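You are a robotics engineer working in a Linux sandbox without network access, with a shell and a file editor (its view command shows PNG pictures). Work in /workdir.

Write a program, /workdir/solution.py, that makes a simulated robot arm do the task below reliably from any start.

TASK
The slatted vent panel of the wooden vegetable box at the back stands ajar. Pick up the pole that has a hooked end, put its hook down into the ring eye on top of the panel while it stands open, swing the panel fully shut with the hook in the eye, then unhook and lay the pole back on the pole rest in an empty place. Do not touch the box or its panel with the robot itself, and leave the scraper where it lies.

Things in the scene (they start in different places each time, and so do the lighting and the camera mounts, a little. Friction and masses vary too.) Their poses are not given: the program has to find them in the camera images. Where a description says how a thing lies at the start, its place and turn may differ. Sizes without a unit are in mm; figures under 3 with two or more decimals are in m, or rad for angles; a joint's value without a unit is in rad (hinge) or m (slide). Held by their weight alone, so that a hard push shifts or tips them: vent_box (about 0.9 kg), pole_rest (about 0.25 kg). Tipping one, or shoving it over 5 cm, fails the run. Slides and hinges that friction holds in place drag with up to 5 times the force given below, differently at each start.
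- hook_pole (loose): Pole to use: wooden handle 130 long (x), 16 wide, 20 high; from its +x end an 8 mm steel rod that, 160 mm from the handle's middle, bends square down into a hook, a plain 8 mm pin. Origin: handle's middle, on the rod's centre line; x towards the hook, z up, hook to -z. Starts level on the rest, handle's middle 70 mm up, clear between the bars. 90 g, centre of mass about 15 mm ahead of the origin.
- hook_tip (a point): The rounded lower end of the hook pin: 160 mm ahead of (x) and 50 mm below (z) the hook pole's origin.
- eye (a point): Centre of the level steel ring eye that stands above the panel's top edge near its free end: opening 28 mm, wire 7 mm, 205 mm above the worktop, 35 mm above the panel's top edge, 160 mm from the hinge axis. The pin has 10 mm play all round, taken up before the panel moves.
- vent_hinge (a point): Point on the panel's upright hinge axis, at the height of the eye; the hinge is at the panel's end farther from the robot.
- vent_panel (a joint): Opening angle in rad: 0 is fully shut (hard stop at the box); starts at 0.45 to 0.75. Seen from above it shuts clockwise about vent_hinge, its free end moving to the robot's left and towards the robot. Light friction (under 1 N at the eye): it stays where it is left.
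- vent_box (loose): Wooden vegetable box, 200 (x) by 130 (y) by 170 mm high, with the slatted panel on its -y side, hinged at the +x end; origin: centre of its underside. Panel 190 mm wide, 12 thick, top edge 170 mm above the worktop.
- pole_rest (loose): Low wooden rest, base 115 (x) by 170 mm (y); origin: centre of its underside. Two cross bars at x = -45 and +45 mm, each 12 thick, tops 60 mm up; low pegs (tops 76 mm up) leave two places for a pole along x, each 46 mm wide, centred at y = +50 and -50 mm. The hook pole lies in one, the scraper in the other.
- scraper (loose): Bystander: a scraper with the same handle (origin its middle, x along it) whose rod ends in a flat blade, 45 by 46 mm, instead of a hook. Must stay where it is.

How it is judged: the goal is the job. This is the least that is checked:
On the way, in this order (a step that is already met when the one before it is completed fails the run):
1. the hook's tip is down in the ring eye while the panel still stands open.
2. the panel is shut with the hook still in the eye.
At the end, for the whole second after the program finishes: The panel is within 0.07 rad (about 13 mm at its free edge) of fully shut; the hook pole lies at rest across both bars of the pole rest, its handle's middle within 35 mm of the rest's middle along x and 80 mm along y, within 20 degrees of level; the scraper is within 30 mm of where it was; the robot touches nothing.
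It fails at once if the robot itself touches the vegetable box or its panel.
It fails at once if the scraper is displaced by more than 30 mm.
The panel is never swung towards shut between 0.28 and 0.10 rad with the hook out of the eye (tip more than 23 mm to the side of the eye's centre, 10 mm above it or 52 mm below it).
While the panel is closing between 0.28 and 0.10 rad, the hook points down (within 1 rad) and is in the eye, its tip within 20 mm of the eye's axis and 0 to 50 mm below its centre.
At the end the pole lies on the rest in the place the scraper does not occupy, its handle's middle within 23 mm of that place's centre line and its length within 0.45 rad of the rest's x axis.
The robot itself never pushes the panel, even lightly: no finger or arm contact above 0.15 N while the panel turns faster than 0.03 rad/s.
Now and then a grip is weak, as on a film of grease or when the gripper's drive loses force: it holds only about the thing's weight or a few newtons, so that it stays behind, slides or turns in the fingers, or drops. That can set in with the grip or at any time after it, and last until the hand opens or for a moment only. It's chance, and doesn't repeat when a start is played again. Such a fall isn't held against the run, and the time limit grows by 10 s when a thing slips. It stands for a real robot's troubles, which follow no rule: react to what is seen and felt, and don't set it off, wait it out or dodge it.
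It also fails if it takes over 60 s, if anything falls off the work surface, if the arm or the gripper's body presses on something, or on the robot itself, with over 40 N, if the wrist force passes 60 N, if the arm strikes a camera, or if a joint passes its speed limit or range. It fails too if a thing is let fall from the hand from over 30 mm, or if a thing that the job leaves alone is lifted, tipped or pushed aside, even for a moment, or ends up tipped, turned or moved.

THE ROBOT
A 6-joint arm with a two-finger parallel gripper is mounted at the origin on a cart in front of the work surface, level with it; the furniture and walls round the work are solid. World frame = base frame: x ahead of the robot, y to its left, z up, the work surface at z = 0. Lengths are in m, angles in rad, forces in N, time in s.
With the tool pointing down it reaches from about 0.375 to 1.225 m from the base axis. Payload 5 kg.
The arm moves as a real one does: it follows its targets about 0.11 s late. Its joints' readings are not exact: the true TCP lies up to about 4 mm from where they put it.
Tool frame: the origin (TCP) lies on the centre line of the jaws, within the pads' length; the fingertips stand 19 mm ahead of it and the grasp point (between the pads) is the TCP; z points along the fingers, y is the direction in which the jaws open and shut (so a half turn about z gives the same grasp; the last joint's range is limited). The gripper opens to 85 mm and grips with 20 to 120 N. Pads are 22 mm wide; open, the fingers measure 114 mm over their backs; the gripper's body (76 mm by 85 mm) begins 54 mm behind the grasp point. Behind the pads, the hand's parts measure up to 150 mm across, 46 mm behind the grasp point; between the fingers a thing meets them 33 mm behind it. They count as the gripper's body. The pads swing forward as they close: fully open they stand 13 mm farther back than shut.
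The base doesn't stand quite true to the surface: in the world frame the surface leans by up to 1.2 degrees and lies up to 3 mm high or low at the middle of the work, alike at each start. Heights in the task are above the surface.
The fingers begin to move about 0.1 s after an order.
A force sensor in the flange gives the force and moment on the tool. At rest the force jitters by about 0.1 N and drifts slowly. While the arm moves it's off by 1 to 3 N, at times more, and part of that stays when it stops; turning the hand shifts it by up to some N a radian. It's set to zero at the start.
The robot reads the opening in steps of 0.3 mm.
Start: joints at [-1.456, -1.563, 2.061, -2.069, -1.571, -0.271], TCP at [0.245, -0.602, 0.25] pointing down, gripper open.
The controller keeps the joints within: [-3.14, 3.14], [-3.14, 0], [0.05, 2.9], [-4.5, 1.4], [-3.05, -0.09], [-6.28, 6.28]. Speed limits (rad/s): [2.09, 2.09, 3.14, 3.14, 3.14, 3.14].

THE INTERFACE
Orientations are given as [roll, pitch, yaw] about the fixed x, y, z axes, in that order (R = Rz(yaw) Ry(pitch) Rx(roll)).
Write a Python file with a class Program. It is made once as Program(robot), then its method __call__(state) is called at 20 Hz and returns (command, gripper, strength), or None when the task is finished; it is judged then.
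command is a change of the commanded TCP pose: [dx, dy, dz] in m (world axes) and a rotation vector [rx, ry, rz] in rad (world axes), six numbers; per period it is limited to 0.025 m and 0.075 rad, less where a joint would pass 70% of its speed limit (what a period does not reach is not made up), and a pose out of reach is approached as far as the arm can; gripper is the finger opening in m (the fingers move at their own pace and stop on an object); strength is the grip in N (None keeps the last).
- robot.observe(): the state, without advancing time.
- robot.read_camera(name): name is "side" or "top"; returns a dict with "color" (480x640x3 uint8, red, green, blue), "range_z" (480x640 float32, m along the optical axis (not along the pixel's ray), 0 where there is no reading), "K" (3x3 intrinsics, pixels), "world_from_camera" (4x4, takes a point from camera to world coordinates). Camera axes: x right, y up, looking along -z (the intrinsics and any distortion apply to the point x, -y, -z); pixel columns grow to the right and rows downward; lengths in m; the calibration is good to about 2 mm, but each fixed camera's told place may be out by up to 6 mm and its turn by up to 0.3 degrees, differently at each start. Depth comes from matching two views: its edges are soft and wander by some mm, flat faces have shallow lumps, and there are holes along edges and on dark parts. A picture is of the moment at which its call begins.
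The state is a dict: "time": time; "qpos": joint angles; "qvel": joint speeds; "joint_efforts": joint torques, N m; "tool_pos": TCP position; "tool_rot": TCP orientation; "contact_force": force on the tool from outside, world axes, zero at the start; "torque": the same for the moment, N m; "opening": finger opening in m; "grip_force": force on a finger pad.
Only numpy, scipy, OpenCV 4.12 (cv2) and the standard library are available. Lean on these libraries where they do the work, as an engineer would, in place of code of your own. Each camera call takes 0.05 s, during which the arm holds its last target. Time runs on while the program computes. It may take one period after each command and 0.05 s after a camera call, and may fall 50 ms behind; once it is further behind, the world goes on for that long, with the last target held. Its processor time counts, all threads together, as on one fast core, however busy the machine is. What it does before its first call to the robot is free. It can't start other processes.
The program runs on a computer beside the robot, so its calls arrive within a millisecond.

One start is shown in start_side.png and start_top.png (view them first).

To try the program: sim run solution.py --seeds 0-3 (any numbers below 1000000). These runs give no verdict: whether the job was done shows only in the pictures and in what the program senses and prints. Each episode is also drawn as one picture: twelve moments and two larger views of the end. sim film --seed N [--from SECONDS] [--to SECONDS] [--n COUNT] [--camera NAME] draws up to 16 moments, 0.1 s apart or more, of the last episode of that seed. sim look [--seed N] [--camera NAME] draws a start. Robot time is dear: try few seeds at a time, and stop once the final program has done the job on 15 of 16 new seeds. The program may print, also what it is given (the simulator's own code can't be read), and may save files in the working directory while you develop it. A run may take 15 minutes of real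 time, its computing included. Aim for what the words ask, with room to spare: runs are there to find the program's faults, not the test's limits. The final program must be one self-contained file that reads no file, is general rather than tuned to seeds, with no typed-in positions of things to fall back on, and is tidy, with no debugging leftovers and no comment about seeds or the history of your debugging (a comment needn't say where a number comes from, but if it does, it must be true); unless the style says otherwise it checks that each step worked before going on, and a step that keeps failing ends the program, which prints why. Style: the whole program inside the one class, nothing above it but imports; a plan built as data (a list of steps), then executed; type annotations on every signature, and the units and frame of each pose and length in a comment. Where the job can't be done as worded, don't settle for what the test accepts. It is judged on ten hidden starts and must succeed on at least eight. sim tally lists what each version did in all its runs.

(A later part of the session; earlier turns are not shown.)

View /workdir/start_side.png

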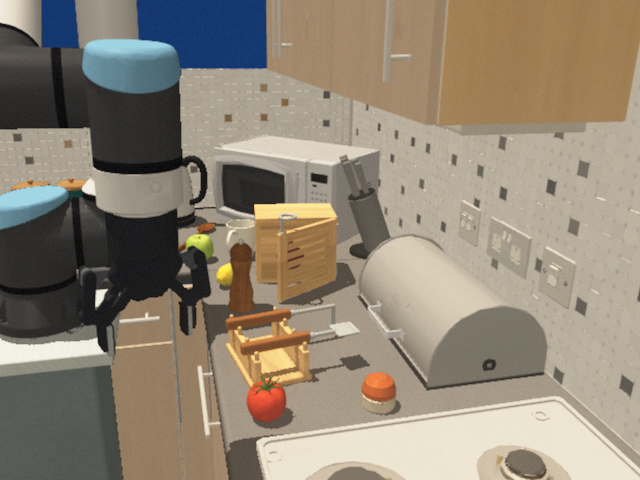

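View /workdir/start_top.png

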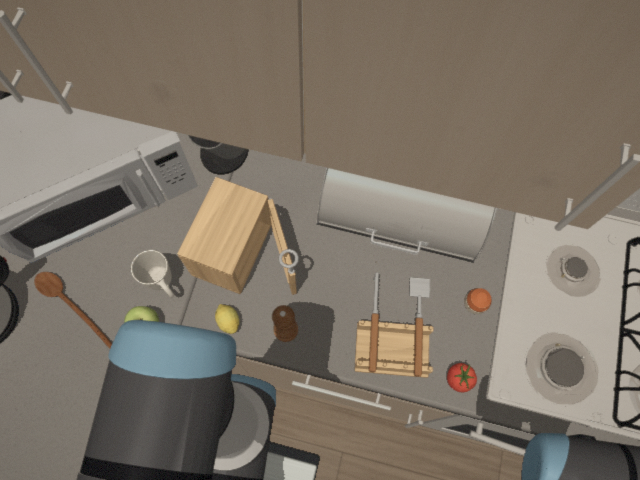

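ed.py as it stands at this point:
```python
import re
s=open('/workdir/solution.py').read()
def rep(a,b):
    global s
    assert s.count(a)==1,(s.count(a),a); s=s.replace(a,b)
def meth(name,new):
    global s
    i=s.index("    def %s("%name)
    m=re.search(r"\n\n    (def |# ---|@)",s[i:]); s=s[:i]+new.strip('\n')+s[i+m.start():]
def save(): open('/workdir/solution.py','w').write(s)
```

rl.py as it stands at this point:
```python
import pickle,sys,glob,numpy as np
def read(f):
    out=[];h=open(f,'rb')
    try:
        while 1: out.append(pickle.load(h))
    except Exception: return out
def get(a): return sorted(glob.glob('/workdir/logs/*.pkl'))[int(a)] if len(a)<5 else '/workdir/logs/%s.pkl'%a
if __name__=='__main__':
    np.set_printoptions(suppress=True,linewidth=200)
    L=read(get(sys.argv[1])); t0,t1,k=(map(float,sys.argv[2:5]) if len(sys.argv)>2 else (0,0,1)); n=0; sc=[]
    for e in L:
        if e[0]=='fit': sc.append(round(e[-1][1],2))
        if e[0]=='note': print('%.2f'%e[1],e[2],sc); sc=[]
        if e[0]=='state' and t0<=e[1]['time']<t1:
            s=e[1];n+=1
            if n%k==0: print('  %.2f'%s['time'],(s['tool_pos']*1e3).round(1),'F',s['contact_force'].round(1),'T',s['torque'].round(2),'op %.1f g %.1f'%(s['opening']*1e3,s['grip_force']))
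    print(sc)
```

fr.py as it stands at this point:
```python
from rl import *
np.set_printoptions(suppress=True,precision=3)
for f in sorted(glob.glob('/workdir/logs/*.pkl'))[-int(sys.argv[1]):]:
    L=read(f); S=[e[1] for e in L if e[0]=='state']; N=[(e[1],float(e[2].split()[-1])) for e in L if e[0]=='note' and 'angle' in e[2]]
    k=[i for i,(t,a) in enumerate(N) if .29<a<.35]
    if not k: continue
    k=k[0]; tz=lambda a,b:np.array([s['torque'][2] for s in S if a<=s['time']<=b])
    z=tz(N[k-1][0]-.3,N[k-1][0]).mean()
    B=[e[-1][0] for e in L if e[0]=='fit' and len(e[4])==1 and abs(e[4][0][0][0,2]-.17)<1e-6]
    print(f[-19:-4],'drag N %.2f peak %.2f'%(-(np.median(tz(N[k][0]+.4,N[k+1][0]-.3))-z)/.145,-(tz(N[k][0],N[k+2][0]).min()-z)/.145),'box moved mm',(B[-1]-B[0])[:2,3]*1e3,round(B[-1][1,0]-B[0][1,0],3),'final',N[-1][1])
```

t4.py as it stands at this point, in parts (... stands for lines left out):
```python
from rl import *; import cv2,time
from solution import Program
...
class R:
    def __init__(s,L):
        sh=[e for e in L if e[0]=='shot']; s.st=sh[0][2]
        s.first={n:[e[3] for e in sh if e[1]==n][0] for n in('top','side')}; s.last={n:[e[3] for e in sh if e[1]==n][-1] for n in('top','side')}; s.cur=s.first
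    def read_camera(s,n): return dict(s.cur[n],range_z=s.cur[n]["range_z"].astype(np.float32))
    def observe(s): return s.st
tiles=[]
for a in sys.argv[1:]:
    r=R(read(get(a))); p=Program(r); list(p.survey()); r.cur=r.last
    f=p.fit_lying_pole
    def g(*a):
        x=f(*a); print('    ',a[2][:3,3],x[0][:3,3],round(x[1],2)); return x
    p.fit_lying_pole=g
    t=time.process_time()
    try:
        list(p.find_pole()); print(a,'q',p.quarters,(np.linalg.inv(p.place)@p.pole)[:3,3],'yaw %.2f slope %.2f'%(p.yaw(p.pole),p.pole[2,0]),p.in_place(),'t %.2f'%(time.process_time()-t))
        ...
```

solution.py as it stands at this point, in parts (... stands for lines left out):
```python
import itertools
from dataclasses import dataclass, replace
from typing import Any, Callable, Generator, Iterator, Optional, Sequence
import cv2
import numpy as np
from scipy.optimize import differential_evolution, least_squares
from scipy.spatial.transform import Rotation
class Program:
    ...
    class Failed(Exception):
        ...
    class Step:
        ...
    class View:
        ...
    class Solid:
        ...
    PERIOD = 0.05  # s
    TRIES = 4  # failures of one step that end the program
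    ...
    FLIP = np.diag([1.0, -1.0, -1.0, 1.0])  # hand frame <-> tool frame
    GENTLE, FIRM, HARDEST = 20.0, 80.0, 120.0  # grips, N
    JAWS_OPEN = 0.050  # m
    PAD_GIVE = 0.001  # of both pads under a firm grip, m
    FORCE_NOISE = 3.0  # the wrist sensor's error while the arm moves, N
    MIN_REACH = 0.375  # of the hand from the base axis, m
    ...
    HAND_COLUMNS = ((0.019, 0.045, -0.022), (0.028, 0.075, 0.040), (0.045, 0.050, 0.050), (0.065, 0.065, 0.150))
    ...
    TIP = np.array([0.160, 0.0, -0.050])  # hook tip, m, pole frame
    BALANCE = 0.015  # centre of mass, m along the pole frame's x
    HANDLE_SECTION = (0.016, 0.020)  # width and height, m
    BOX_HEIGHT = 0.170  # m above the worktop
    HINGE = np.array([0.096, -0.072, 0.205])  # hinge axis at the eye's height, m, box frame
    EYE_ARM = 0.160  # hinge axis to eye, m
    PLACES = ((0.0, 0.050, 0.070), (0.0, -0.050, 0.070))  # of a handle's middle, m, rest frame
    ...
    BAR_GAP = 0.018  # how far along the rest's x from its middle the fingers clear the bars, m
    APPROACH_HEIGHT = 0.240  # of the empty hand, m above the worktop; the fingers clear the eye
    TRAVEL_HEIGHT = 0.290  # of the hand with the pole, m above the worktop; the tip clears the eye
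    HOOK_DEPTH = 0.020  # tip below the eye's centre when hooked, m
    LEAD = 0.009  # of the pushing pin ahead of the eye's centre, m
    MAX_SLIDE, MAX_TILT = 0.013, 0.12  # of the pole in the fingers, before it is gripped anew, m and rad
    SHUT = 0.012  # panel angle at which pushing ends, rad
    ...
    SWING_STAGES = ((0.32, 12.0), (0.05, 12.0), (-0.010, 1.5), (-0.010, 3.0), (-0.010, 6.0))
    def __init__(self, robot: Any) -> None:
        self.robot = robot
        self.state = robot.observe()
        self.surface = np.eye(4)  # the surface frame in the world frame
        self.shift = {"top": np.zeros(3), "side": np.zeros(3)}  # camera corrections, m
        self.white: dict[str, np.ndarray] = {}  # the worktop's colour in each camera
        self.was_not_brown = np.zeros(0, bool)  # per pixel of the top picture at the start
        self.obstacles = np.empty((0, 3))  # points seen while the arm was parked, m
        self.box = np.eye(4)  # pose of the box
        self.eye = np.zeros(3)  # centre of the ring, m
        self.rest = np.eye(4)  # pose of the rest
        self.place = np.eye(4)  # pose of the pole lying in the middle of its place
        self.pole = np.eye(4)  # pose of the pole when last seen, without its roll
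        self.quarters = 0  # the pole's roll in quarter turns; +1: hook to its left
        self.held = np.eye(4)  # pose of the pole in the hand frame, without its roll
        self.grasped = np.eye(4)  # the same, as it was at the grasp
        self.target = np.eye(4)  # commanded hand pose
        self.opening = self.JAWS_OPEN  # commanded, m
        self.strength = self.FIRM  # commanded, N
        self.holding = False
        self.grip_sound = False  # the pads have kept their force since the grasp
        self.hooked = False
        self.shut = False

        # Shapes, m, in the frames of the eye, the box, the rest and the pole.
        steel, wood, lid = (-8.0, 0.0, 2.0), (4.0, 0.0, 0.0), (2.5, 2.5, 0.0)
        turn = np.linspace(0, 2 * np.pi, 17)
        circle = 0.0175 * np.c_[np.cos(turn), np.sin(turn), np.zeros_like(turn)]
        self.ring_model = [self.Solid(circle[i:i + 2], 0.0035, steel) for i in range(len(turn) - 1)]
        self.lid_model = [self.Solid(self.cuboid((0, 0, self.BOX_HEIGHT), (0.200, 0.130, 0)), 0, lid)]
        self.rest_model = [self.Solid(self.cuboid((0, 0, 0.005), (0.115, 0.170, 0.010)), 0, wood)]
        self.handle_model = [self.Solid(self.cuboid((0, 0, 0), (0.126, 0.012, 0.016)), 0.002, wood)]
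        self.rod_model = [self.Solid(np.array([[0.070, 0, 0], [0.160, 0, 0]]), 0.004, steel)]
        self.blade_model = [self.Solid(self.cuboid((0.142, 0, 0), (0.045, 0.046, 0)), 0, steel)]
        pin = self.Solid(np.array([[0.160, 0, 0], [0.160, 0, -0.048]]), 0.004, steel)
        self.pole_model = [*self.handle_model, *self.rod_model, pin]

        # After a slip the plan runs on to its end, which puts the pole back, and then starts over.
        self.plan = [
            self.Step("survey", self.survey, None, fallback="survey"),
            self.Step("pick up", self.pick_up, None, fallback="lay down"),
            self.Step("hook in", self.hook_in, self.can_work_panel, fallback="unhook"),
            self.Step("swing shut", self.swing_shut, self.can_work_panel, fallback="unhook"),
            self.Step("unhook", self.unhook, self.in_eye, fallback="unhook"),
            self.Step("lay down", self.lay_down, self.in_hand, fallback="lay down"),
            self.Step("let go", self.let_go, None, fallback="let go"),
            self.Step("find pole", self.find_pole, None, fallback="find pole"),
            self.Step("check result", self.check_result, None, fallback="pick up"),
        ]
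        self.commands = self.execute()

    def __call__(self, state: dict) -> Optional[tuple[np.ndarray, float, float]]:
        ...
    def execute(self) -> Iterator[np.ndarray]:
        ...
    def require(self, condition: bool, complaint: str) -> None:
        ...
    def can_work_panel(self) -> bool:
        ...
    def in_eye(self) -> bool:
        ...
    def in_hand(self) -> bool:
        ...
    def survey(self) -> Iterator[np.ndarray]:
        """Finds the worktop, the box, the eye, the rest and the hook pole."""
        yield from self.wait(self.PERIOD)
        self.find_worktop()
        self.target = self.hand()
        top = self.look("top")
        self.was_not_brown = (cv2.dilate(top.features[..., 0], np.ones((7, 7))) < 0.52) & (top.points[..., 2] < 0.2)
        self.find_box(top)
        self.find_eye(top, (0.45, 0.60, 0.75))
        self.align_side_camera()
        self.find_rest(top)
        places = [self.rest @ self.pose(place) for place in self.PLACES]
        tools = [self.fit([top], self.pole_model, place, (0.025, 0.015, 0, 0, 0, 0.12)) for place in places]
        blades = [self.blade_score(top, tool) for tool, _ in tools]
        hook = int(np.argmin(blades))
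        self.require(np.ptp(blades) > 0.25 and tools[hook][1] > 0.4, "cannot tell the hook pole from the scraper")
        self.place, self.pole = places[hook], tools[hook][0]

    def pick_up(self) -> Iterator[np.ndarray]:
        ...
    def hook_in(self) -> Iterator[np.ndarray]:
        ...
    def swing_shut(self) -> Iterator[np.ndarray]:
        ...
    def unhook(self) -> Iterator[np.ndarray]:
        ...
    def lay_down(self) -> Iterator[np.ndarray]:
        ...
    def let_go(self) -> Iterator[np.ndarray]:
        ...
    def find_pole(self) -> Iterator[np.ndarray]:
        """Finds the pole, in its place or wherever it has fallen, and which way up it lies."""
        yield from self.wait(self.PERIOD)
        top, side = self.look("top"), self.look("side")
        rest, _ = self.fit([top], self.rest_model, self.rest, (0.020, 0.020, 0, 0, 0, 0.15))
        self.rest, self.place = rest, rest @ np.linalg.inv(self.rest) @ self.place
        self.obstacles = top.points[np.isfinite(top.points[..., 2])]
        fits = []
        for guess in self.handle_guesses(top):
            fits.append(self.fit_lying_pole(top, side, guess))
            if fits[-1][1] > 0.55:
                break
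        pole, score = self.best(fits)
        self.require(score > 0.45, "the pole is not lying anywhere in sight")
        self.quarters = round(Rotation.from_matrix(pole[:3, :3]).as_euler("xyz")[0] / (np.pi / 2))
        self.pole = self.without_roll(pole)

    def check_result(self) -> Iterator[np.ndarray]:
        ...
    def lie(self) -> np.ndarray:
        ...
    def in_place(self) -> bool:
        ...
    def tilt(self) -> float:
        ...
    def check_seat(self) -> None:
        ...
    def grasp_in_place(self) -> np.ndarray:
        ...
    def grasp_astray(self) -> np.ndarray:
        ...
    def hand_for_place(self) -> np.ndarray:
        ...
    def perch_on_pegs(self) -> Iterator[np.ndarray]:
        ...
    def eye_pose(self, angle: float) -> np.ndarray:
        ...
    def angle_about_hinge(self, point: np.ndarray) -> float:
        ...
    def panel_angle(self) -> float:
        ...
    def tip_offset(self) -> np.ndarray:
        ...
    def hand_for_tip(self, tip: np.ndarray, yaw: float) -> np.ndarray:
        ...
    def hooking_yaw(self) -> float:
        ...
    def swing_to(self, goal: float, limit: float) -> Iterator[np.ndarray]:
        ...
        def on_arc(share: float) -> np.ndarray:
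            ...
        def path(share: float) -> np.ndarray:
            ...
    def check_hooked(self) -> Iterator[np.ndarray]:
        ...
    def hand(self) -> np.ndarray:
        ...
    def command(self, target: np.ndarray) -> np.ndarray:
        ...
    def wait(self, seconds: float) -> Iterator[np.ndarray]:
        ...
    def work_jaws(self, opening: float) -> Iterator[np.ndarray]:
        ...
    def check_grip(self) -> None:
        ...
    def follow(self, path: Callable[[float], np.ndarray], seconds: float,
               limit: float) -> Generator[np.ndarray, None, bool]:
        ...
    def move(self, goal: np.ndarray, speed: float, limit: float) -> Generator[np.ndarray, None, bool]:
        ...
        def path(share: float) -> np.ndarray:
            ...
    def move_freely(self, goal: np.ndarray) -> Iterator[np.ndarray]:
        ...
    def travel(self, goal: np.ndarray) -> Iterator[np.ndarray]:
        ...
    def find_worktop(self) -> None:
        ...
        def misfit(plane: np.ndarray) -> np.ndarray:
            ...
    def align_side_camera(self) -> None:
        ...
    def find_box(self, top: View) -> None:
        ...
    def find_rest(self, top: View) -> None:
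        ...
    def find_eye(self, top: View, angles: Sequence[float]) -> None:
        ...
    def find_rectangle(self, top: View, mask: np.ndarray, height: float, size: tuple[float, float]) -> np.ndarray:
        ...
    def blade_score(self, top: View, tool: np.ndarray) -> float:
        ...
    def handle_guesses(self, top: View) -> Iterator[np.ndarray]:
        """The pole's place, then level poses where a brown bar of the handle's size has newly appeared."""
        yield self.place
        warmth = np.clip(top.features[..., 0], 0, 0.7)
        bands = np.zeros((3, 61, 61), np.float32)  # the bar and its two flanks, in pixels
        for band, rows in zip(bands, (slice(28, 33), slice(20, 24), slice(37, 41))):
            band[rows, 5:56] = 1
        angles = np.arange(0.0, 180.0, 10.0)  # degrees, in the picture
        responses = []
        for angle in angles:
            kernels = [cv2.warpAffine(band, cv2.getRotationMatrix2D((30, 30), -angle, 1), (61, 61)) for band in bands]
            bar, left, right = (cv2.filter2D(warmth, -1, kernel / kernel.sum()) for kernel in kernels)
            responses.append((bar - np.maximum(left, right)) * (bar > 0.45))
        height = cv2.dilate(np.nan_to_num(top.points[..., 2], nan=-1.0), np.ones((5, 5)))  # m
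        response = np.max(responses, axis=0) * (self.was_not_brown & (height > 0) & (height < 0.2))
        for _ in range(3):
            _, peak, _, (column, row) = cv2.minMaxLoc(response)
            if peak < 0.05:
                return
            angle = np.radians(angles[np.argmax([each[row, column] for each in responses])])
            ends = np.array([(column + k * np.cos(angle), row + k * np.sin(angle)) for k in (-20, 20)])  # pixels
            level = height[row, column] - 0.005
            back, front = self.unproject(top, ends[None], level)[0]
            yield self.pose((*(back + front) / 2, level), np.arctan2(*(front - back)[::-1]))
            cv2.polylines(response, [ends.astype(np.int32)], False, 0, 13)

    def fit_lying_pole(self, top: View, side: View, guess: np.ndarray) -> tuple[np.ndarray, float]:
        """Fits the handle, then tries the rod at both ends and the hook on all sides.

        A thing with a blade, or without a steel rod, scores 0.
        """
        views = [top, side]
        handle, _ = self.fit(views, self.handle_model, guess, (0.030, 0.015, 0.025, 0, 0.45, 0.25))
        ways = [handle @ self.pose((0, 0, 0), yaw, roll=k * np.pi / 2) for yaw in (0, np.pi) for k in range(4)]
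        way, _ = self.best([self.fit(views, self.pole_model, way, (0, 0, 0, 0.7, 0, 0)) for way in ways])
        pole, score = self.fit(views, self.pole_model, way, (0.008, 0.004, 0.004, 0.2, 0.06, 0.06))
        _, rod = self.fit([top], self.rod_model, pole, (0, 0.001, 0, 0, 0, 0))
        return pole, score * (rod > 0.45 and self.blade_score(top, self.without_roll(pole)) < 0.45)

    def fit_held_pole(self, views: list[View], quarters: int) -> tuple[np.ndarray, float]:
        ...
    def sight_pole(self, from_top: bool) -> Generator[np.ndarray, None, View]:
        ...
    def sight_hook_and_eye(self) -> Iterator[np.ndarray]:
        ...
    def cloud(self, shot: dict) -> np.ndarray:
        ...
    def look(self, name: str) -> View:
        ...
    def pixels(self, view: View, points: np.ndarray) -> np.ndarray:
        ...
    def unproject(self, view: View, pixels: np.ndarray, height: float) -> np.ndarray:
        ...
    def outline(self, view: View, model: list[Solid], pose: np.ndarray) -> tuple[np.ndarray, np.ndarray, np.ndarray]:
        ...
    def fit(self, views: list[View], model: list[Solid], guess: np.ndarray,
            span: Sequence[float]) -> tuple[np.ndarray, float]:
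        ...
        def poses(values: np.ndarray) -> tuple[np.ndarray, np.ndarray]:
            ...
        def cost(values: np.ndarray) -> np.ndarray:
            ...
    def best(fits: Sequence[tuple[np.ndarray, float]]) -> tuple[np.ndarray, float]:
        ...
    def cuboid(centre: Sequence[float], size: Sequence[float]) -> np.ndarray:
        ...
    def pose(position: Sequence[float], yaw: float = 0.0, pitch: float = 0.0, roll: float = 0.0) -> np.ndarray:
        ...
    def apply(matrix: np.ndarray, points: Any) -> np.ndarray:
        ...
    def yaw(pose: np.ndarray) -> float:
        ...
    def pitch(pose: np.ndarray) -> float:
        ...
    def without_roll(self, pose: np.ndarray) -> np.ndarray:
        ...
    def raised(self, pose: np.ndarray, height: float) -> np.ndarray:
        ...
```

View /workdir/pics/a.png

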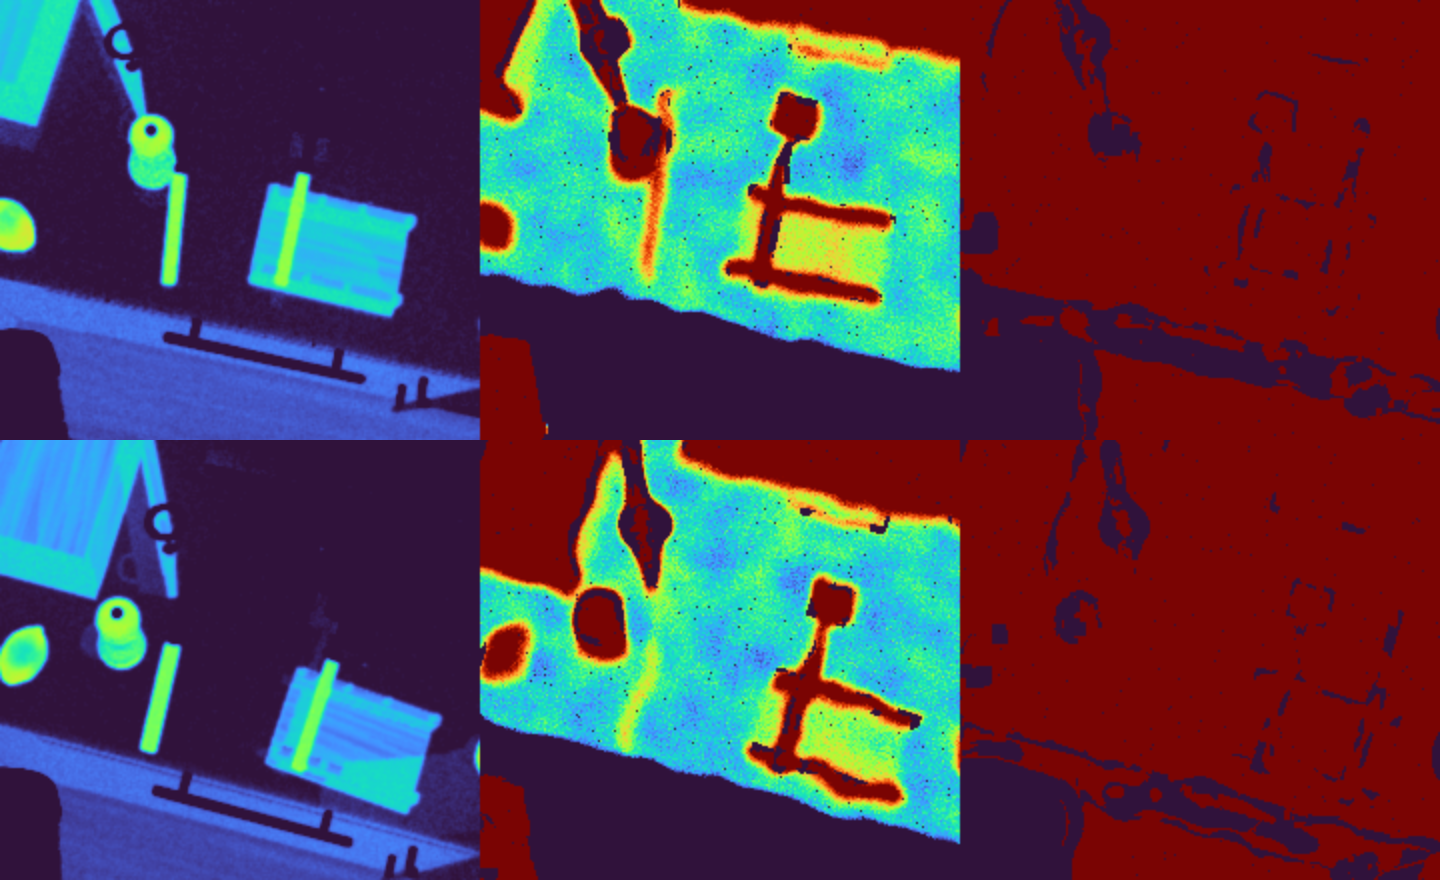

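```bash
cd /workdir; python3 - <<'E'
from ed import *
rep("        self.was_not_brown = np.zeros(0, bool)  # per pixel of the top picture at the start\n","        self.first_warmth = np.zeros(0)  # the top picture at the start; infinite where the arm hid it\n")
rep("""        self.was_not_brown = (cv2.dilate(top.features[..., 0], np.ones((7, 7))) < 0.52) & (top.points[..., 2] < 0.2)
""","""        self.first_warmth = np.where(top.points[..., 2] > self.APPROACH_HEIGHT, np.inf, top.features[..., 0])
""")
rep("(bar - np.maximum(left, right)) * (bar > 0.45))","bar - np.maximum(left, right))")
rep("""        response = np.max(responses, axis=0) * (self.was_not_brown & (height > 0) & (height < 0.2))
""","""        new = warmth > cv2.dilate(self.first_warmth, np.ones((7, 7))) + 0.1
        response = np.max(responses, axis=0) * (new & (height > 0) & (height < self.BOX_HEIGHT))
""")
rep("if peak < 0.05:","if peak < 0.1:")
save()
E
OMP_NUM_THREADS=1 python3 t4.py -1 -2 -3 1799219840_c7b2 1799219794_683e 1799219573_3be4 1799219572_0462 1799220748_76c3
```

View /workdir/pics/a.png

```text
     [ 0.441 -0.266  0.07 ] [ 0.433 -0.274  0.071] 0.0
     [ 0.363 -0.029  0.02 ] [ 0.401 -0.029  0.011] 0.68
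-1 q 0 [-0.081  0.226 -0.059] yaw -0.04 slope 0.11 False t 2.28
-1 FAILED there is no room for the hand round the fallen pole t 2.60
     [ 0.439 -0.275  0.07 ] [ 0.435 -0.29   0.072] 0.0
     [ 0.414 -0.044  0.027] [ 0.426 -0.042  0.019] 0.81
-2 q 0 [-0.018  0.232 -0.051] yaw 0.10 slope 0.18 False t 2.32
   grasp [0.006 0.    0.003]
     [ 0.415 -0.314  0.07 ] [ 0.424 -0.331  0.077] 0.0
     [ 0.411 -0.039  0.017] [ 0.412 -0.037  0.008] 0.75
-3 q -1 [-0.025  0.275 -0.062] yaw 0.03 slope 0.02 False t 2.42
   grasp [-0.015 -0.     0.016]
     [ 0.457 -0.261  0.07 ] [ 0.438 -0.277  0.072] 0.0
     [ 0.397 -0.117  0.036] [ 0.403 -0.119  0.036] 0.69
1799219840_c7b2 q -1 [-0.04   0.146 -0.034] yaw -0.24 slope 0.41 False t 2.44
1799219840_c7b2 FAILED there is no room for the hand round the fallen pole t 2.79
     [ 0.425 -0.24   0.07 ] [ 0.415 -0.24   0.048] 0.0
     [ 0.391 -0.201  0.039] [ 0.394 -0.203  0.028] 0.77
1799219794_683e q 0 [-0.028  0.039 -0.042] yaw -0.88 slope 0.31 False t 2.46
   grasp [-0.033  0.     0.005]
     [ 0.434 -0.204  0.07 ] [ 0.422 -0.223  0.084] 0.0
     [ 0.47  -0.009  0.102] [ 0.47  -0.012  0.117] 0.0
     [ 0.421 -0.     0.043] [ 0.445 -0.003  0.056] 0.0
1799219573_3be4 FAILED the pole is not lying anywhere in sight t 2.83
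     [ 0.449 -0.249  0.07 ] [ 0.425 -0.267  0.077] 0.0
     [0.421 0.042 0.096] [0.421 0.044 0.089] 0.35
     [0.378 0.024 0.033] [0.401 0.036 0.052] 0.46
     [0.484 0.065 0.086] [0.448 0.055 0.064] 0.0
1799219572_0462 q 0 [-0.015  0.289 -0.018] yaw 0.49 slope -0.49 False t 3.50
1799219572_0462 FAILED the pole leans too steeply to be gripped t 3.50
     [ 0.419 -0.171  0.07 ] [ 0.42  -0.186  0.041] 0.0
     [ 0.411 -0.143  0.033] [ 0.413 -0.145  0.033] 0.78
1799220748_76c3 q -1 [-0.003  0.028 -0.037] yaw -1.17 slope 0.37 False t 2.33
1799220748_76c3 FAILED there is no room for the hand round the fallen pole t 2.69
```

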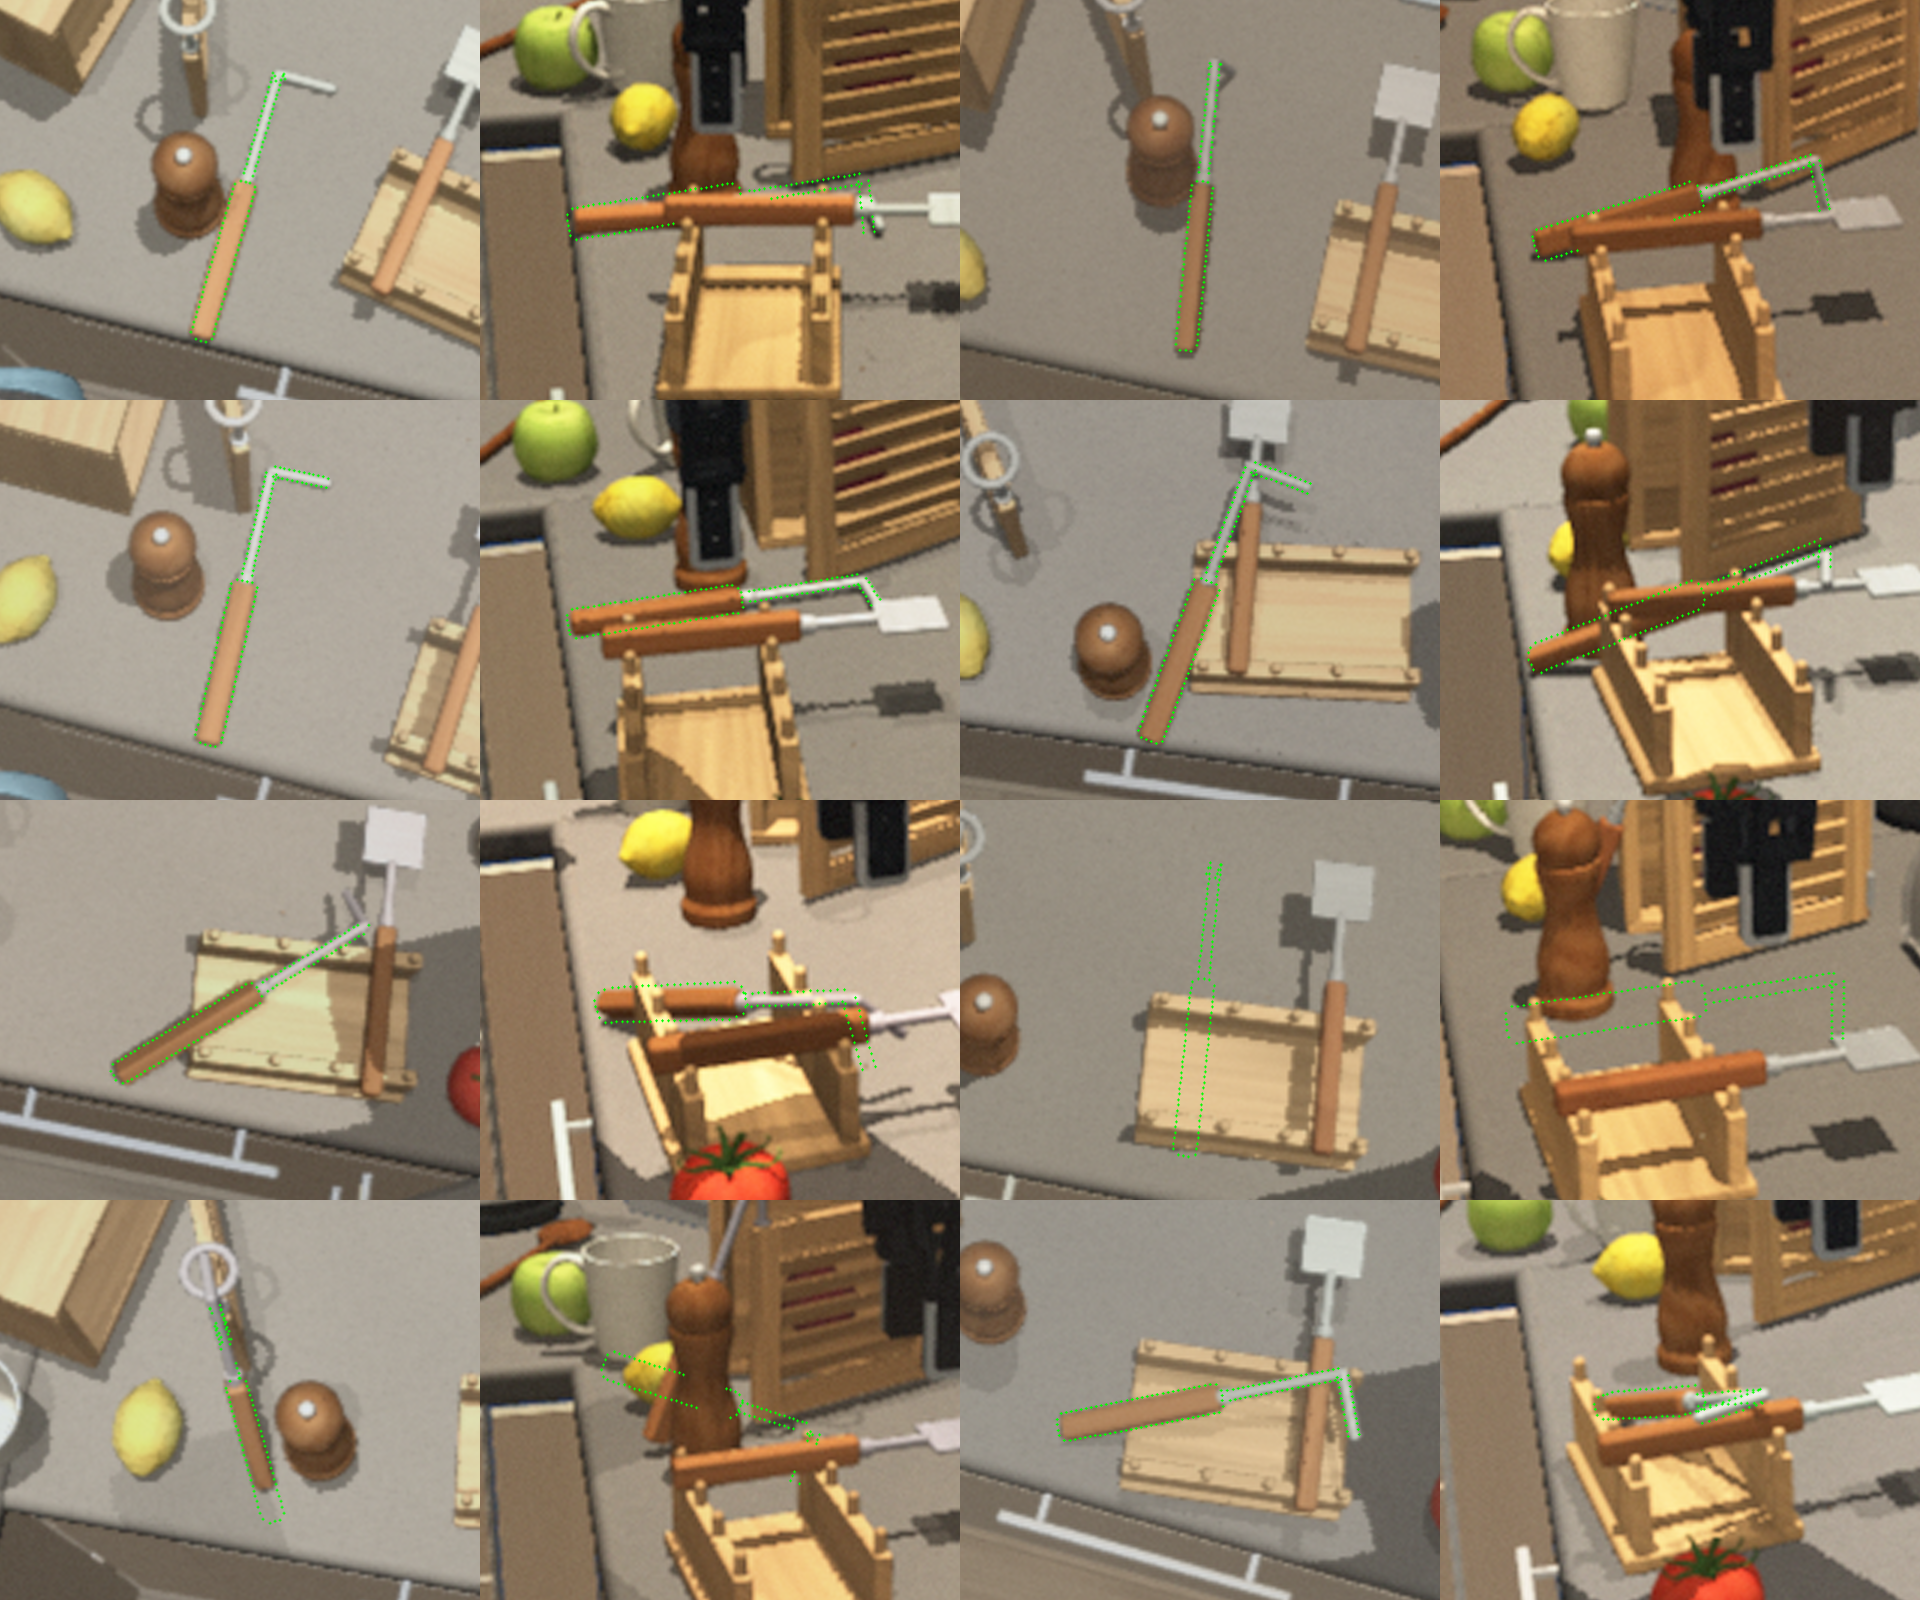

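```bash
cd /workdir; python3 - <<'E'
from ed import *
rep("""        ways = [handle @ self.pose((0, 0, 0), yaw, roll=k * np.pi / 2) for yaw in (0, np.pi) for k in range(4)]
        way, _ = self.best([self.fit(views, self.pole_model, way, (0, 0, 0, 0.7, 0, 0)) for way in ways])
        pole, score = self.fit(views, self.pole_model, way, (0.008, 0.004, 0.004, 0.2, 0.06, 0.06))
""","""        span = (0.008, 0.004, 0.004, 0, 0.08, 0.06)
        ends = [handle @ self.pose((0, 0, 0), yaw) for yaw in (0, np.pi)]
        shaft, _ = self.best([self.fit(views, self.handle_model + self.rod_model, end, span) for end in ends])
        rolls = [shaft @ self.pose((0, 0, 0), roll=quarters * np.pi / 2) for quarters in range(4)]
        rolled, _ = self.best([self.fit(views, self.pin_model, roll, (0.003, 0, 0, 0.7, 0, 0)) for roll in rolls])
        pole, score = self.fit(views, self.pole_model, rolled, span)
""")
rep("""        pin = self.Solid(np.array([[0.160, 0, 0], [0.160, 0, -0.048]]), 0.004, steel)
        self.pole_model = [*self.handle_model, *self.rod_model, pin]
""","""        self.pin_model = [self.Solid(np.array([[0.160, 0, -0.006], [0.160, 0, -0.048]]), 0.004, steel)]
        self.pole_model = self.handle_model + self.rod_model + self.pin_model
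""")
rep("""        fits = []
        for guess in self.handle_guesses(top):
            fits.append(self.fit_lying_pole(top, side, guess))
            if fits[-1][1] > 0.55:
                break
        pole, score = self.best(fits)
        self.require(score > 0.45, "the pole is not lying anywhere in sight")
""","""        for guess in self.handle_guesses(top):
            pole, score = self.fit_lying_pole(top, side, guess)
            if score > 0.52:
                break
        else:
            raise self.Failed("the pole is not lying anywhere in sight")
""")
save()
E
sed -i 's/^    f=p.fit_lying_pole/    f=p.fit_lying_pole; f0=p.fit; pins=[]\n    def h(v,m,*a):\n        x=f0(v,m,*a)\n        if m is p.pin_model: pins.append(round(x[1],2))\n        return x\n    p.fit=h/; s/round(x\[1\],2)); return x$/round(x[1],2),pins[-4:]); return x/' t4.py
OMP_NUM_THREADS=1 python3 t4.py $(ls logs | sed 's/.pkl//' | grep -v -e a1e5 -e 59aa) | grep -v ' 0.0 \['
```

```text
     [0.421 0.042 0.096] [0.415 0.038 0.096] 0.33 [0.16, 0.36, 0.23, 0.32]
     [0.378 0.024 0.033] [0.404 0.038 0.049] 0.52 [0.56, 0.19, 0.49, 0.28]
     [0.484 0.065 0.086] [0.457 0.056 0.063] 0.33 [0.31, 0.14, 0.33, 0.15]
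1799219572_0462 FAILED the pole is not lying anywhere in sight t 3.95
     [ 0.428 -0.202  0.07 ] [ 0.426 -0.204  0.07 ] 0.68 [0.65, 0.26, 0.21, 0.08]
1799219572_ac05 q 0 [-0.002 -0.002 -0.   ] yaw 0.13 slope -0.00 True t 0.72
     [ 0.447 -0.255  0.07 ] [ 0.445 -0.262  0.071] 0.74 [0.74, 0.26, 0.06, 0.1]
1799219572_f6e3 q 0 [-0.003 -0.007  0.001] yaw 0.10 slope 0.01 True t 0.70
1799219573_3be4 FAILED the pole is not lying anywhere in sight t 3.41
     [ 0.451 -0.301  0.07 ] [ 0.454 -0.287  0.067] 0.74 [0.2, 0.28, 0.13, 0.75]
1799219708_b1be q -1 [ 0.005  0.013 -0.003] yaw 0.15 slope 0.00 True t 0.66
     [ 0.434 -0.204  0.07 ] [ 0.426 -0.193  0.068] 0.76 [0.71, 0.26, 0.14, 0.1]
1799219754_85d5 q 0 [-0.007  0.012 -0.002] yaw 0.04 slope 0.01 True t 0.76
     [ 0.391 -0.201  0.039] [ 0.395 -0.204  0.029] 0.81 [0.69, 0.56, 0.26, 0.44]
1799219794_683e q 0 [-0.027  0.038 -0.041] yaw -0.87 slope 0.30 False t 2.58
1799219794_683e FAILED there is no room for the hand round the fallen pole t 2.93
     [ 0.397 -0.117  0.036] [ 0.403 -0.12   0.036] 0.69 [0.42, 0.28, 0.13, 0.65]
1799219840_c7b2 q -1 [-0.04   0.146 -0.034] yaw -0.24 slope 0.41 False t 2.68
1799219840_c7b2 FAILED there is no room for the hand round the fallen pole t 2.99
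     [ 0.452 -0.302  0.07 ] [ 0.45  -0.316  0.069] 0.75 [0.7, 0.28, 0.07, 0.05]
1799220097_8785 q 0 [-0.004 -0.013 -0.001] yaw 0.17 slope 0.01 True t 0.68
     [ 0.434 -0.196  0.07 ] [ 0.434 -0.196  0.069] 0.75 [0.63, 0.26, 0.13, 0.13]
1799220097_9ea4 q 0 [ 0.001  0.    -0.001] yaw 0.05 slope 0.00 True t 0.66
     [ 0.434 -0.204  0.07 ] [ 0.436 -0.211  0.068] 0.73 [0.59, 0.29, 0.12, 0.09]
1799220335_5b60 q 0 [ 0.002 -0.007 -0.002] yaw 0.08 slope 0.01 True t 0.67
     [ 0.451 -0.301  0.07 ] [ 0.447 -0.306  0.069] 0.75 [0.76, 0.28, 0.07, 0.07]
1799220335_b46f q 0 [-0.004 -0.005 -0.001] yaw 0.10 slope 0.00 True t 0.66
     [ 0.411 -0.143  0.033] [ 0.413 -0.144  0.032] 0.77 [0.38, 0.38, 0.6, 0.9]
1799220748_76c3 q -1 [-0.003  0.028 -0.038] yaw -1.16 slope 0.37 False t 2.75
1799220748_76c3 FAILED there is no room for the hand round the fallen pole t 3.07
     [ 0.45  -0.228  0.07 ] [ 0.448 -0.228  0.071] 0.74 [0.77, 0.3, 0.05, 0.18]
1799220748_90c4 q 0 [-0.002 -0.     0.001] yaw 0.10 slope 0.01 True t 0.68
     [ 0.456 -0.239  0.07 ] [ 0.458 -0.236  0.07 ] 0.79 [0.67, 0.29, 0.08, 0.18]
1799220748_ef1d q 0 [ 0.001  0.003 -0.   ] yaw -0.04 slope 0.01 True t 0.65
     [ 0.411 -0.039  0.017] [ 0.412 -0.038  0.008] 0.75 [0.31, 0.31, 0.08, 0.81]
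1799221191_88fb q -1 [-0.025  0.275 -0.062] yaw 0.04 slope 0.02 False t 2.89
   grasp [-0.015 -0.     0.015]
     [ 0.414 -0.044  0.027] [ 0.426 -0.042  0.019] 0.81 [0.64, 0.31, 0.32, 0.34]
1799221191_ddf1 q 0 [-0.018  0.232 -0.051] yaw 0.11 slope 0.19 False t 2.72
   grasp [0.006 0.    0.003]
     [ 0.363 -0.029  0.02 ] [ 0.403 -0.029  0.012] 0.68 [0.47, 0.14, 0.12, 0.61]
1799221192_5a0f q -1 [-0.08   0.226 -0.058] yaw -0.04 slope 0.11 False t 2.93
1799221192_5a0f FAILED there is no room for the hand round the fallen pole t 3.26
```

```bash
cd /workdir; sed -i 's/if score > 0.52:/if score > 0.56:/' solution.py; (cat solution.py logwrap.txt dropwrap.txt; echo "DROP_WHEN='self.target[2,3]>0.28 and self.target[1,3]>self.rest[1,3]+0.085';LOOK_ONLY=False") > dev.py; sim run dev.py --seeds 15-15 & sleep 1; sim run dev.py --seeds 17-17; wait; ls -t pics | head -2
```

```text
seed 17: ran (55.62 s, 2.82 s of it while the program computed)
  peaks (forces smoothed over 0.04 s; joint_speed as a share of its limit): {'wrist_N': 23.18, 'joint_speed': 0.38}
  printed:
    /workdir/logs/1799221437_3de7.pkl
    drop 7.31 [ 0.441 -0.189  0.286]
    7.7 s, hook in: the grip has gone weak
    8.0 s, lay down: the pole has slipped out of the hand
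    12.2 s, check result: the pole is out of its place
    28.5 s, check result: the panel is still open
    Done: panel at 0.001 rad, pole -2 mm along and -1 mm across from the middle of its place.
    lie [-0.0015 -0.0008 -0.0008]
seed 15: ran (56.13 s, 3.02 s of it while the program computed)
  peaks (forces smoothed over 0.04 s; joint_speed as a share of its limit): {'wrist_N': 15.94, 'joint_speed': 0.36}
  printed:
    /workdir/logs/1799221436_c9ee.pkl
    drop 7.2 [ 0.423 -0.227  0.286]
    7.5 s, hook in: the grip has gone weak
    7.8 s, lay down: the pole has slipped out of the hand
    12.2 s, check result: the pole does not lie hook down
    30.1 s, check result: the panel is still open
    Done: panel at -0.002 rad, pole -1 mm along and -1 mm across from the middle of its place.
    lie [-0.0007 -0.0008  0.0011]
seed 17 drawn, picture: /workdir/pics/film_43_17.png
1 run
seed 15 drawn, picture: /workdir/pics/film_42_15.png
1 run
film_42_15.png
film_43_17.png
```

View /workdir/pics/film_43_17.png

```bash
cd /workdir; python3 rl.py 1799221437_3de7 14.5 25 4 | cut -c1-110 | head -75; python3 fr.py 3
```

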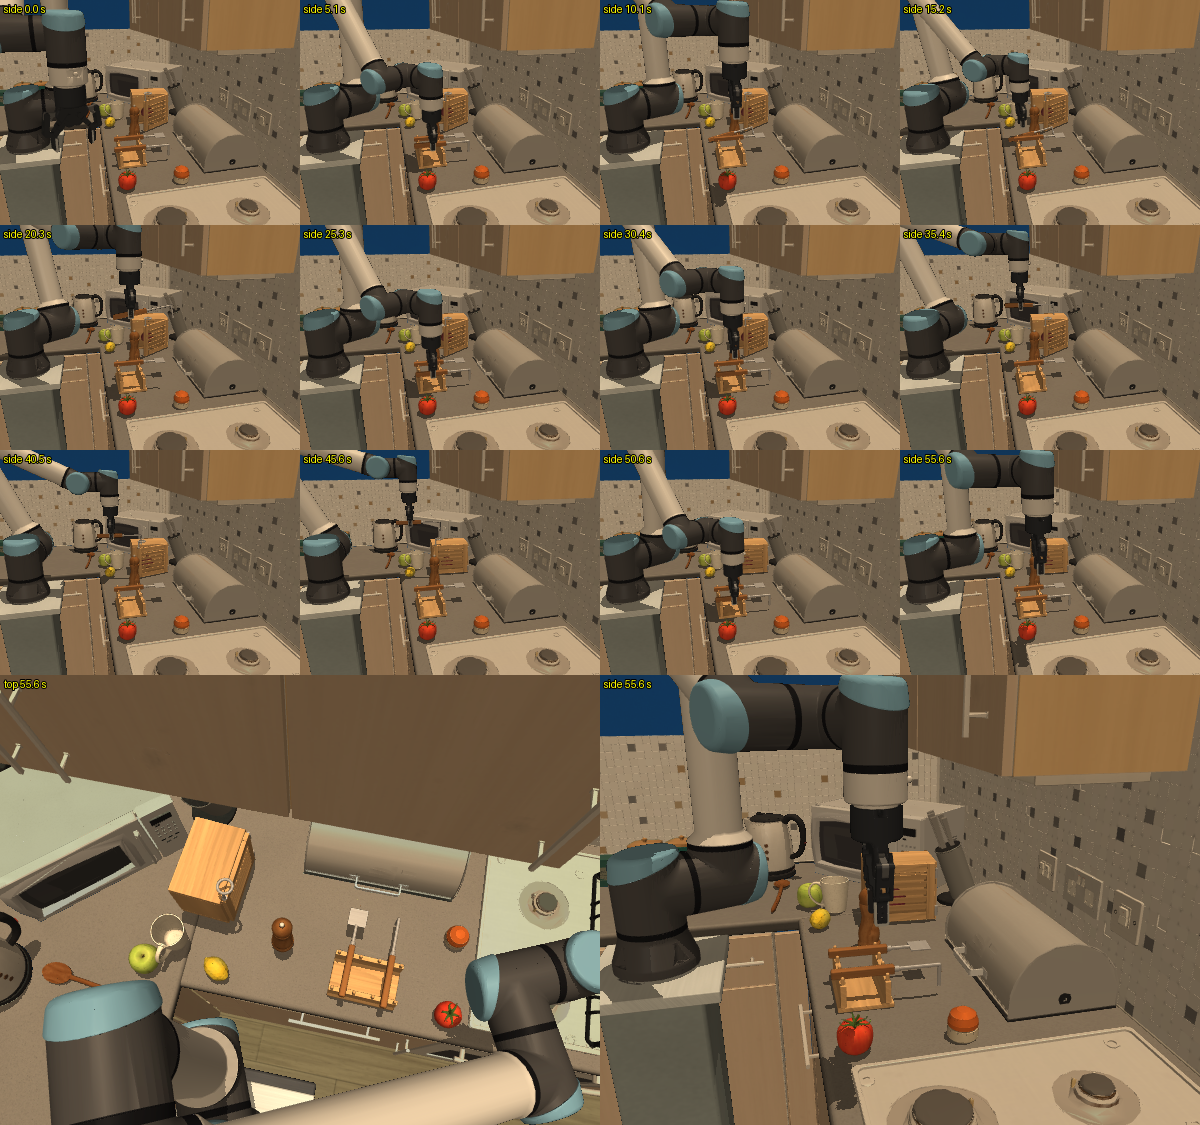

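```text
0.05 eye [576.9  40.  205. ] angle 0.650 [0.78, 0.24, 0.87, 0.87]
0.05 scene box [0.62  0.206] rest [ 0.44  -0.225] pole [ 0.432 -0.274] [0.8, 0.53, 0.52, 0.65, 0.79, 0.04]
5.56 held [-12.3  -0.    6.8] [0.    0.005 0.   ] tipoff [  18.  -318.3 -144.1] [0.68]
12.19 eye [576.8  40.  205. ] angle 0.650 [0.54, 0.24, 0.22, 0.19, 0.04, 0.03, 0.03, 0.03, 0.2, 0.01, 0.83, 0.
  14.65 [429.9 -46.  226.9] F [-2.1 -2.8  2.7] T [ 0.05 -0.06 -0.07] op 50.0 g 0.0
  14.85 [430.5 -45.5 187.2] F [-2.1 -3.6  0.1] T [ 0.05 -0.06 -0.08] op 50.0 g 0.0
  15.05 [431.1 -44.6 131.1] F [-1.1 -3.   0.3] T [ 0.05 -0.04 -0.06] op 50.0 g 0.0
  15.25 [431.2 -43.5  80.2] F [-2.2 -1.9 -0.1] T [ 0.05 -0.05 -0.08] op 50.0 g 0.0
  15.45 [431.  -42.8  53.9] F [-2.5 -2.8 -0.2] T [ 0.06 -0.06 -0.08] op 50.0 g 0.0
  15.65 [431.3 -42.8  50.6] F [-2.5 -2.7  0.9] T [ 0.04 -0.06 -0.08] op 50.0 g 0.0
  15.85 [431.4 -42.8  46.1] F [-2.2 -2.4  0.7] T [ 0.04 -0.05 -0.07] op 50.0 g 0.0
  16.05 [431.5 -42.6  37.4] F [-3.  -2.6  0.5] T [ 0.04 -0.07 -0.09] op 50.0 g 0.0
  16.25 [431.5 -42.5  28.1] F [-2.5 -2.6 -0.1] T [ 0.05 -0.05 -0.06] op 50.0 g 0.0
  16.45 [431.5 -42.3  22.2] F [-2.2 -2.3  0.7] T [ 0.04 -0.05 -0.07] op 50.0 g 0.0
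  16.65 [431.6 -42.3  21. ] F [-2.4 -2.9  0.7] T [ 0.04 -0.06 -0.07] op 50.0 g 0.0
  16.85 [431.6 -42.3  21. ] F [-2.6 -4.9  0.6] T [-0.4  -0.03 -0.08] op 21.8 g 0.4
  17.05 [431.7 -42.4  21.1] F [-3.1 -1.7  3.1] T [ 0.26 -0.05 -0.03] op 16.3 g 77.5
  17.25 [431.4 -42.4  23.8] F [-2.4 -2.6 -1.5] T [ 0.09 -0.03 -0.07] op 16.3 g 77.6
  17.45 [431.3 -42.6  38.3] F [-2.  -2.9 -1.9] T [ 0.07 -0.06 -0.07] op 16.3 g 77.6
  17.65 [431.3 -43.   55.1] F [-2.7 -1.9 -1.6] T [ 0.07 -0.05 -0.08] op 16.3 g 77.6
  17.85 [431.2 -43.   60.8] F [-2.6 -2.7 -1.1] T [ 0.08 -0.05 -0.07] op 16.3 g 77.6
  18.05 [430.8 -43.1  72.5] F [-1.3 -2.7 -3.8] T [ 0.08 -0.03 -0.06] op 16.3 g 77.6
  18.25 [430.7 -44.  114.9] F [-1.6 -3.5 -3. ] T [ 0.07 -0.05 -0.07] op 16.3 g 77.6
  18.45 [430.6 -45.4 179.1] F [-1.2 -4.2 -0.6] T [ 0.08 -0.05 -0.07] op 16.3 g 77.6
  18.65 [430.  -46.6 246.3] F [-2.3 -3.9  0.3] T [ 0.07 -0.06 -0.07] op 16.3 g 77.6
  18.85 [429.3 -47.3 297. ] F [-3.  -2.1  0.1] T [ 0.08 -0.04 -0.07] op 16.3 g 77.6
  19.05 [428.9 -47.6 316.7] F [-2.8 -2.5 -0.9] T [ 0.08 -0.04 -0.07] op 16.3 g 77.6
  19.25 [429.  -53.5 317.7] F [-3.  -0.6 -0.5] T [ 0.25 -0.04 -0.07] op 16.3 g 77.6
  19.45 [431.2 -87.9 317.2] F [-3.8 -1.5 -0.1] T [ 0.19 -0.04 -0.08] op 16.3 g 77.6
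  19.65 [ 434.8 -146.2  316.2] F [-0.9 -1.6 -1.5] T [ 0.08 -0.05 -0.07] op 16.3 g 77.6
  19.85 [ 438.4 -210.2  315.2] F [-1.9 -3.1 -2.6] T [-0.04 -0.05 -0.06] op 16.3 g 77.6
  20.05 [ 441.  -259.6  314.3] F [-2.9 -3.4 -1.1] T [-0.16 -0.06 -0.08] op 16.3 g 77.6
  20.25 [ 441.9 -279.1  313.9] F [-1.6 -2.3 -0.3] T [-0.06 -0.06 -0.08] op 16.3 g 77.6
  20.45 [ 442.2 -280.5  308. ] F [-1.9 -2.   1.2] T [ 0.03 -0.05 -0.06] op 16.3 g 77.6
  20.65 [ 442.7 -280.1  273.9] F [-2.7 -1.7  0.7] T [ 0.04 -0.04 -0.07] op 16.3 g 77.6
  20.85 [ 443.2 -279.2  219.3] F [-3.4 -3.3 -0.1] T [ 0.03 -0.05 -0.07] op 16.3 g 77.6
  21.05 [ 443.5 -278.   167.3] F [-0.3 -2.4 -0.7] T [ 0.03 -0.03 -0.06] op 16.3 g 77.6
  21.25 [ 443.5 -277.2  139.9] F [-2.7 -2.1 -1.7] T [ 0.04 -0.03 -0.06] op 16.3 g 77.6
21.40 held [-5.4  0.  -2.8] [ 0.    -0.169 -0.   ] tipoff [  28.8 -318.8  -87.3] [0.68]
  21.50 [ 443.7 -277.3  136.9] F [-2.1 -1.9 -0.5] T [ 0.03 -0.04 -0.05] op 16.3 g 77.6
  21.70 [ 443.7 -277.4  136.3] F [-2.5 -2.1 -0.5] T [ 0.04 -0.05 -0.06] op 16.3 g 77.6
  21.90 [ 443.7 -277.3  134.1] F [-2.8 -1.7 -0.3] T [ 0.04 -0.05 -0.07] op 16.3 g 77.6
  22.10 [ 443.8 -277.3  130.1] F [-2.3 -2.3 -0.4] T [ 0.04 -0.06 -0.07] op 16.3 g 77.6
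  22.30 [ 443.8 -277.2  124.6] F [-2.7 -2.  -0.1] T [ 0.03 -0.05 -0.07] op 16.3 g 77.6
  22.50 [ 443.9 -277.   117.9] F [-2.3 -2.7  0.5] T [ 0.01 -0.03 -0.06] op 16.3 g 77.6
  22.70 [ 443.9 -276.9  110.4] F [-2.3 -2.3 -0.5] T [ 0.03 -0.05 -0.06] op 16.3 g 77.6
  22.90 [ 444.  -276.8  102.6] F [-3.4 -2.2 -0.4] T [ 0.04 -0.05 -0.07] op 16.3 g 77.6
  23.10 [ 444.  -276.6   94.7] F [-3.2 -1.6 -0.4] T [ 0.02 -0.04 -0.07] op 16.3 g 77.6
  23.30 [ 444.1 -276.5   87.4] F [-2.2 -2.1 -0.7] T [ 0.01 -0.03 -0.05] op 16.3 g 77.6
  23.50 [ 444.1 -276.4   80.9] F [-3.  -2.5 -0.7] T [ 0.02 -0.05 -0.07] op 16.3 g 77.6
  23.70 [ 444.1 -276.3   75.8] F [-2.4 -2.6 -0.4] T [ 0.03 -0.03 -0.05] op 16.3 g 77.6
  23.90 [ 444.4 -276.5   72.4] F [-2.2 -0.2  8.8] T [ 0.69  0.2  -0.17] op 16.3 g 76.6
  24.10 [ 444.7 -276.7   70.8] F [-1.5  1.4 15.2] T [ 1.18  0.37 -0.24] op 16.3 g 75.1
  24.30 [ 444.8 -276.8   71.1] F [-5.4  1.  12.3] T [ 1.05  1.42 -0.19] op 16.3 g 74.8
24.45 held [-5.7  0.  -3.1] [ 0.    -0.114 -0.   ] tipoff [  27.5 -319.5 -162.3] [0.75]
  24.55 [ 444.7 -276.8   71.1] F [-5.8  0.5 12.4] T [ 1.01  1.41 -0.18] op 16.3 g 74.8
  24.75 [ 444.6 -276.7   72.3] F [-4.8 -2.3  6.6] T [-0.08  1.   -0.01] op 16.3 g 76.1
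  24.95 [ 444.6 -276.9   72.1] F [-4.8 -1.2  7.6] T [ 0.33  1.   -0.09] op 16.3 g 76.1
28.49 eye [576.8  39.9 205. ] angle 0.651 [0.53, 0.71, 0.75, 0.46, 0.72, 0.23, 0.08, 0.15, 0.75, 0.75, 0.06, 0
33.21 held [-14.1  -0.    6.6] [0.    0.001 0.   ] tipoff [  22.6 -316.8 -144.1] [0.67]
36.36 held [-12.3  -0.3   4.6] [-0.    -0.019 -0.   ] tipoff [ 2.6 -0.8 31.2] [0.7]
36.36 eye [576.7  40.5 205. ] angle 0.647 [0.81, 0.8, 0.8]
37.04 held [-12.2  -0.5   4.6] [-0.    -0.018  0.001] tipoff [-0.1 -0.  13.8] [0.7]
37.04 eye [576.9  39.  205. ] angle 0.656 [0.79, 0.78, 0.78]
38.50 held [-12.4  -0.4   4.3] [ 0.    -0.01  -0.002] tipoff [ -0.7  -0.1 -21.6] [0.79]
38.50 eye [577.1  40.4 205. ] angle 0.649 [0.79, 0.76, 0.76]
40.45 held [-12.1  -1.7   4.6] [-0.    -0.007  0.019] tipoff [-22.3  58.4 -20.2] [0.75]
40.45 eye [555.9  88.1 205. ] angle 0.319 [0.77, 0.16, 0.86]
41.93 held [-11.8   0.5   3.6] [ 0.    -0.019 -0.01 ] tipoff [ -3.7  50.5 -19.1] [0.77]
41.93 eye [550.6 130.8 205. ] angle 0.049 [0.7, 0.35, 0.95]
43.00 held [-12.    0.3   4.1] [-0.    -0.018 -0.007] tipoff [  1.1  17.4 -19.7] [0.78]
43.00 eye [550.8 140.1 205. ] angle -0.009 [0.6, 0.95, 0.95]
44.68 held [-12.    0.5   4.4] [-0.    -0.022  0.   ] tipoff [ 0.5  1.5 35.8] [0.74]
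44.68 eye [550.3 138.4 205. ] angle 0.002 [0.62, 0.96, 0.96]
48.33 held [-13.2   0.    5.9] [ 0.    -0.003 -0.   ] tipoff [  47.2 -416.8 -113.3] [0.65]
1799221436_c9ee drag N 0.99 peak 1.67 box moved mm [0.104 1.054] 0.004 final -0.002
1799221437_3de7 drag N 0.86 peak 0.97 box moved mm [0.018 0.887] 0.004 final 0.001
```

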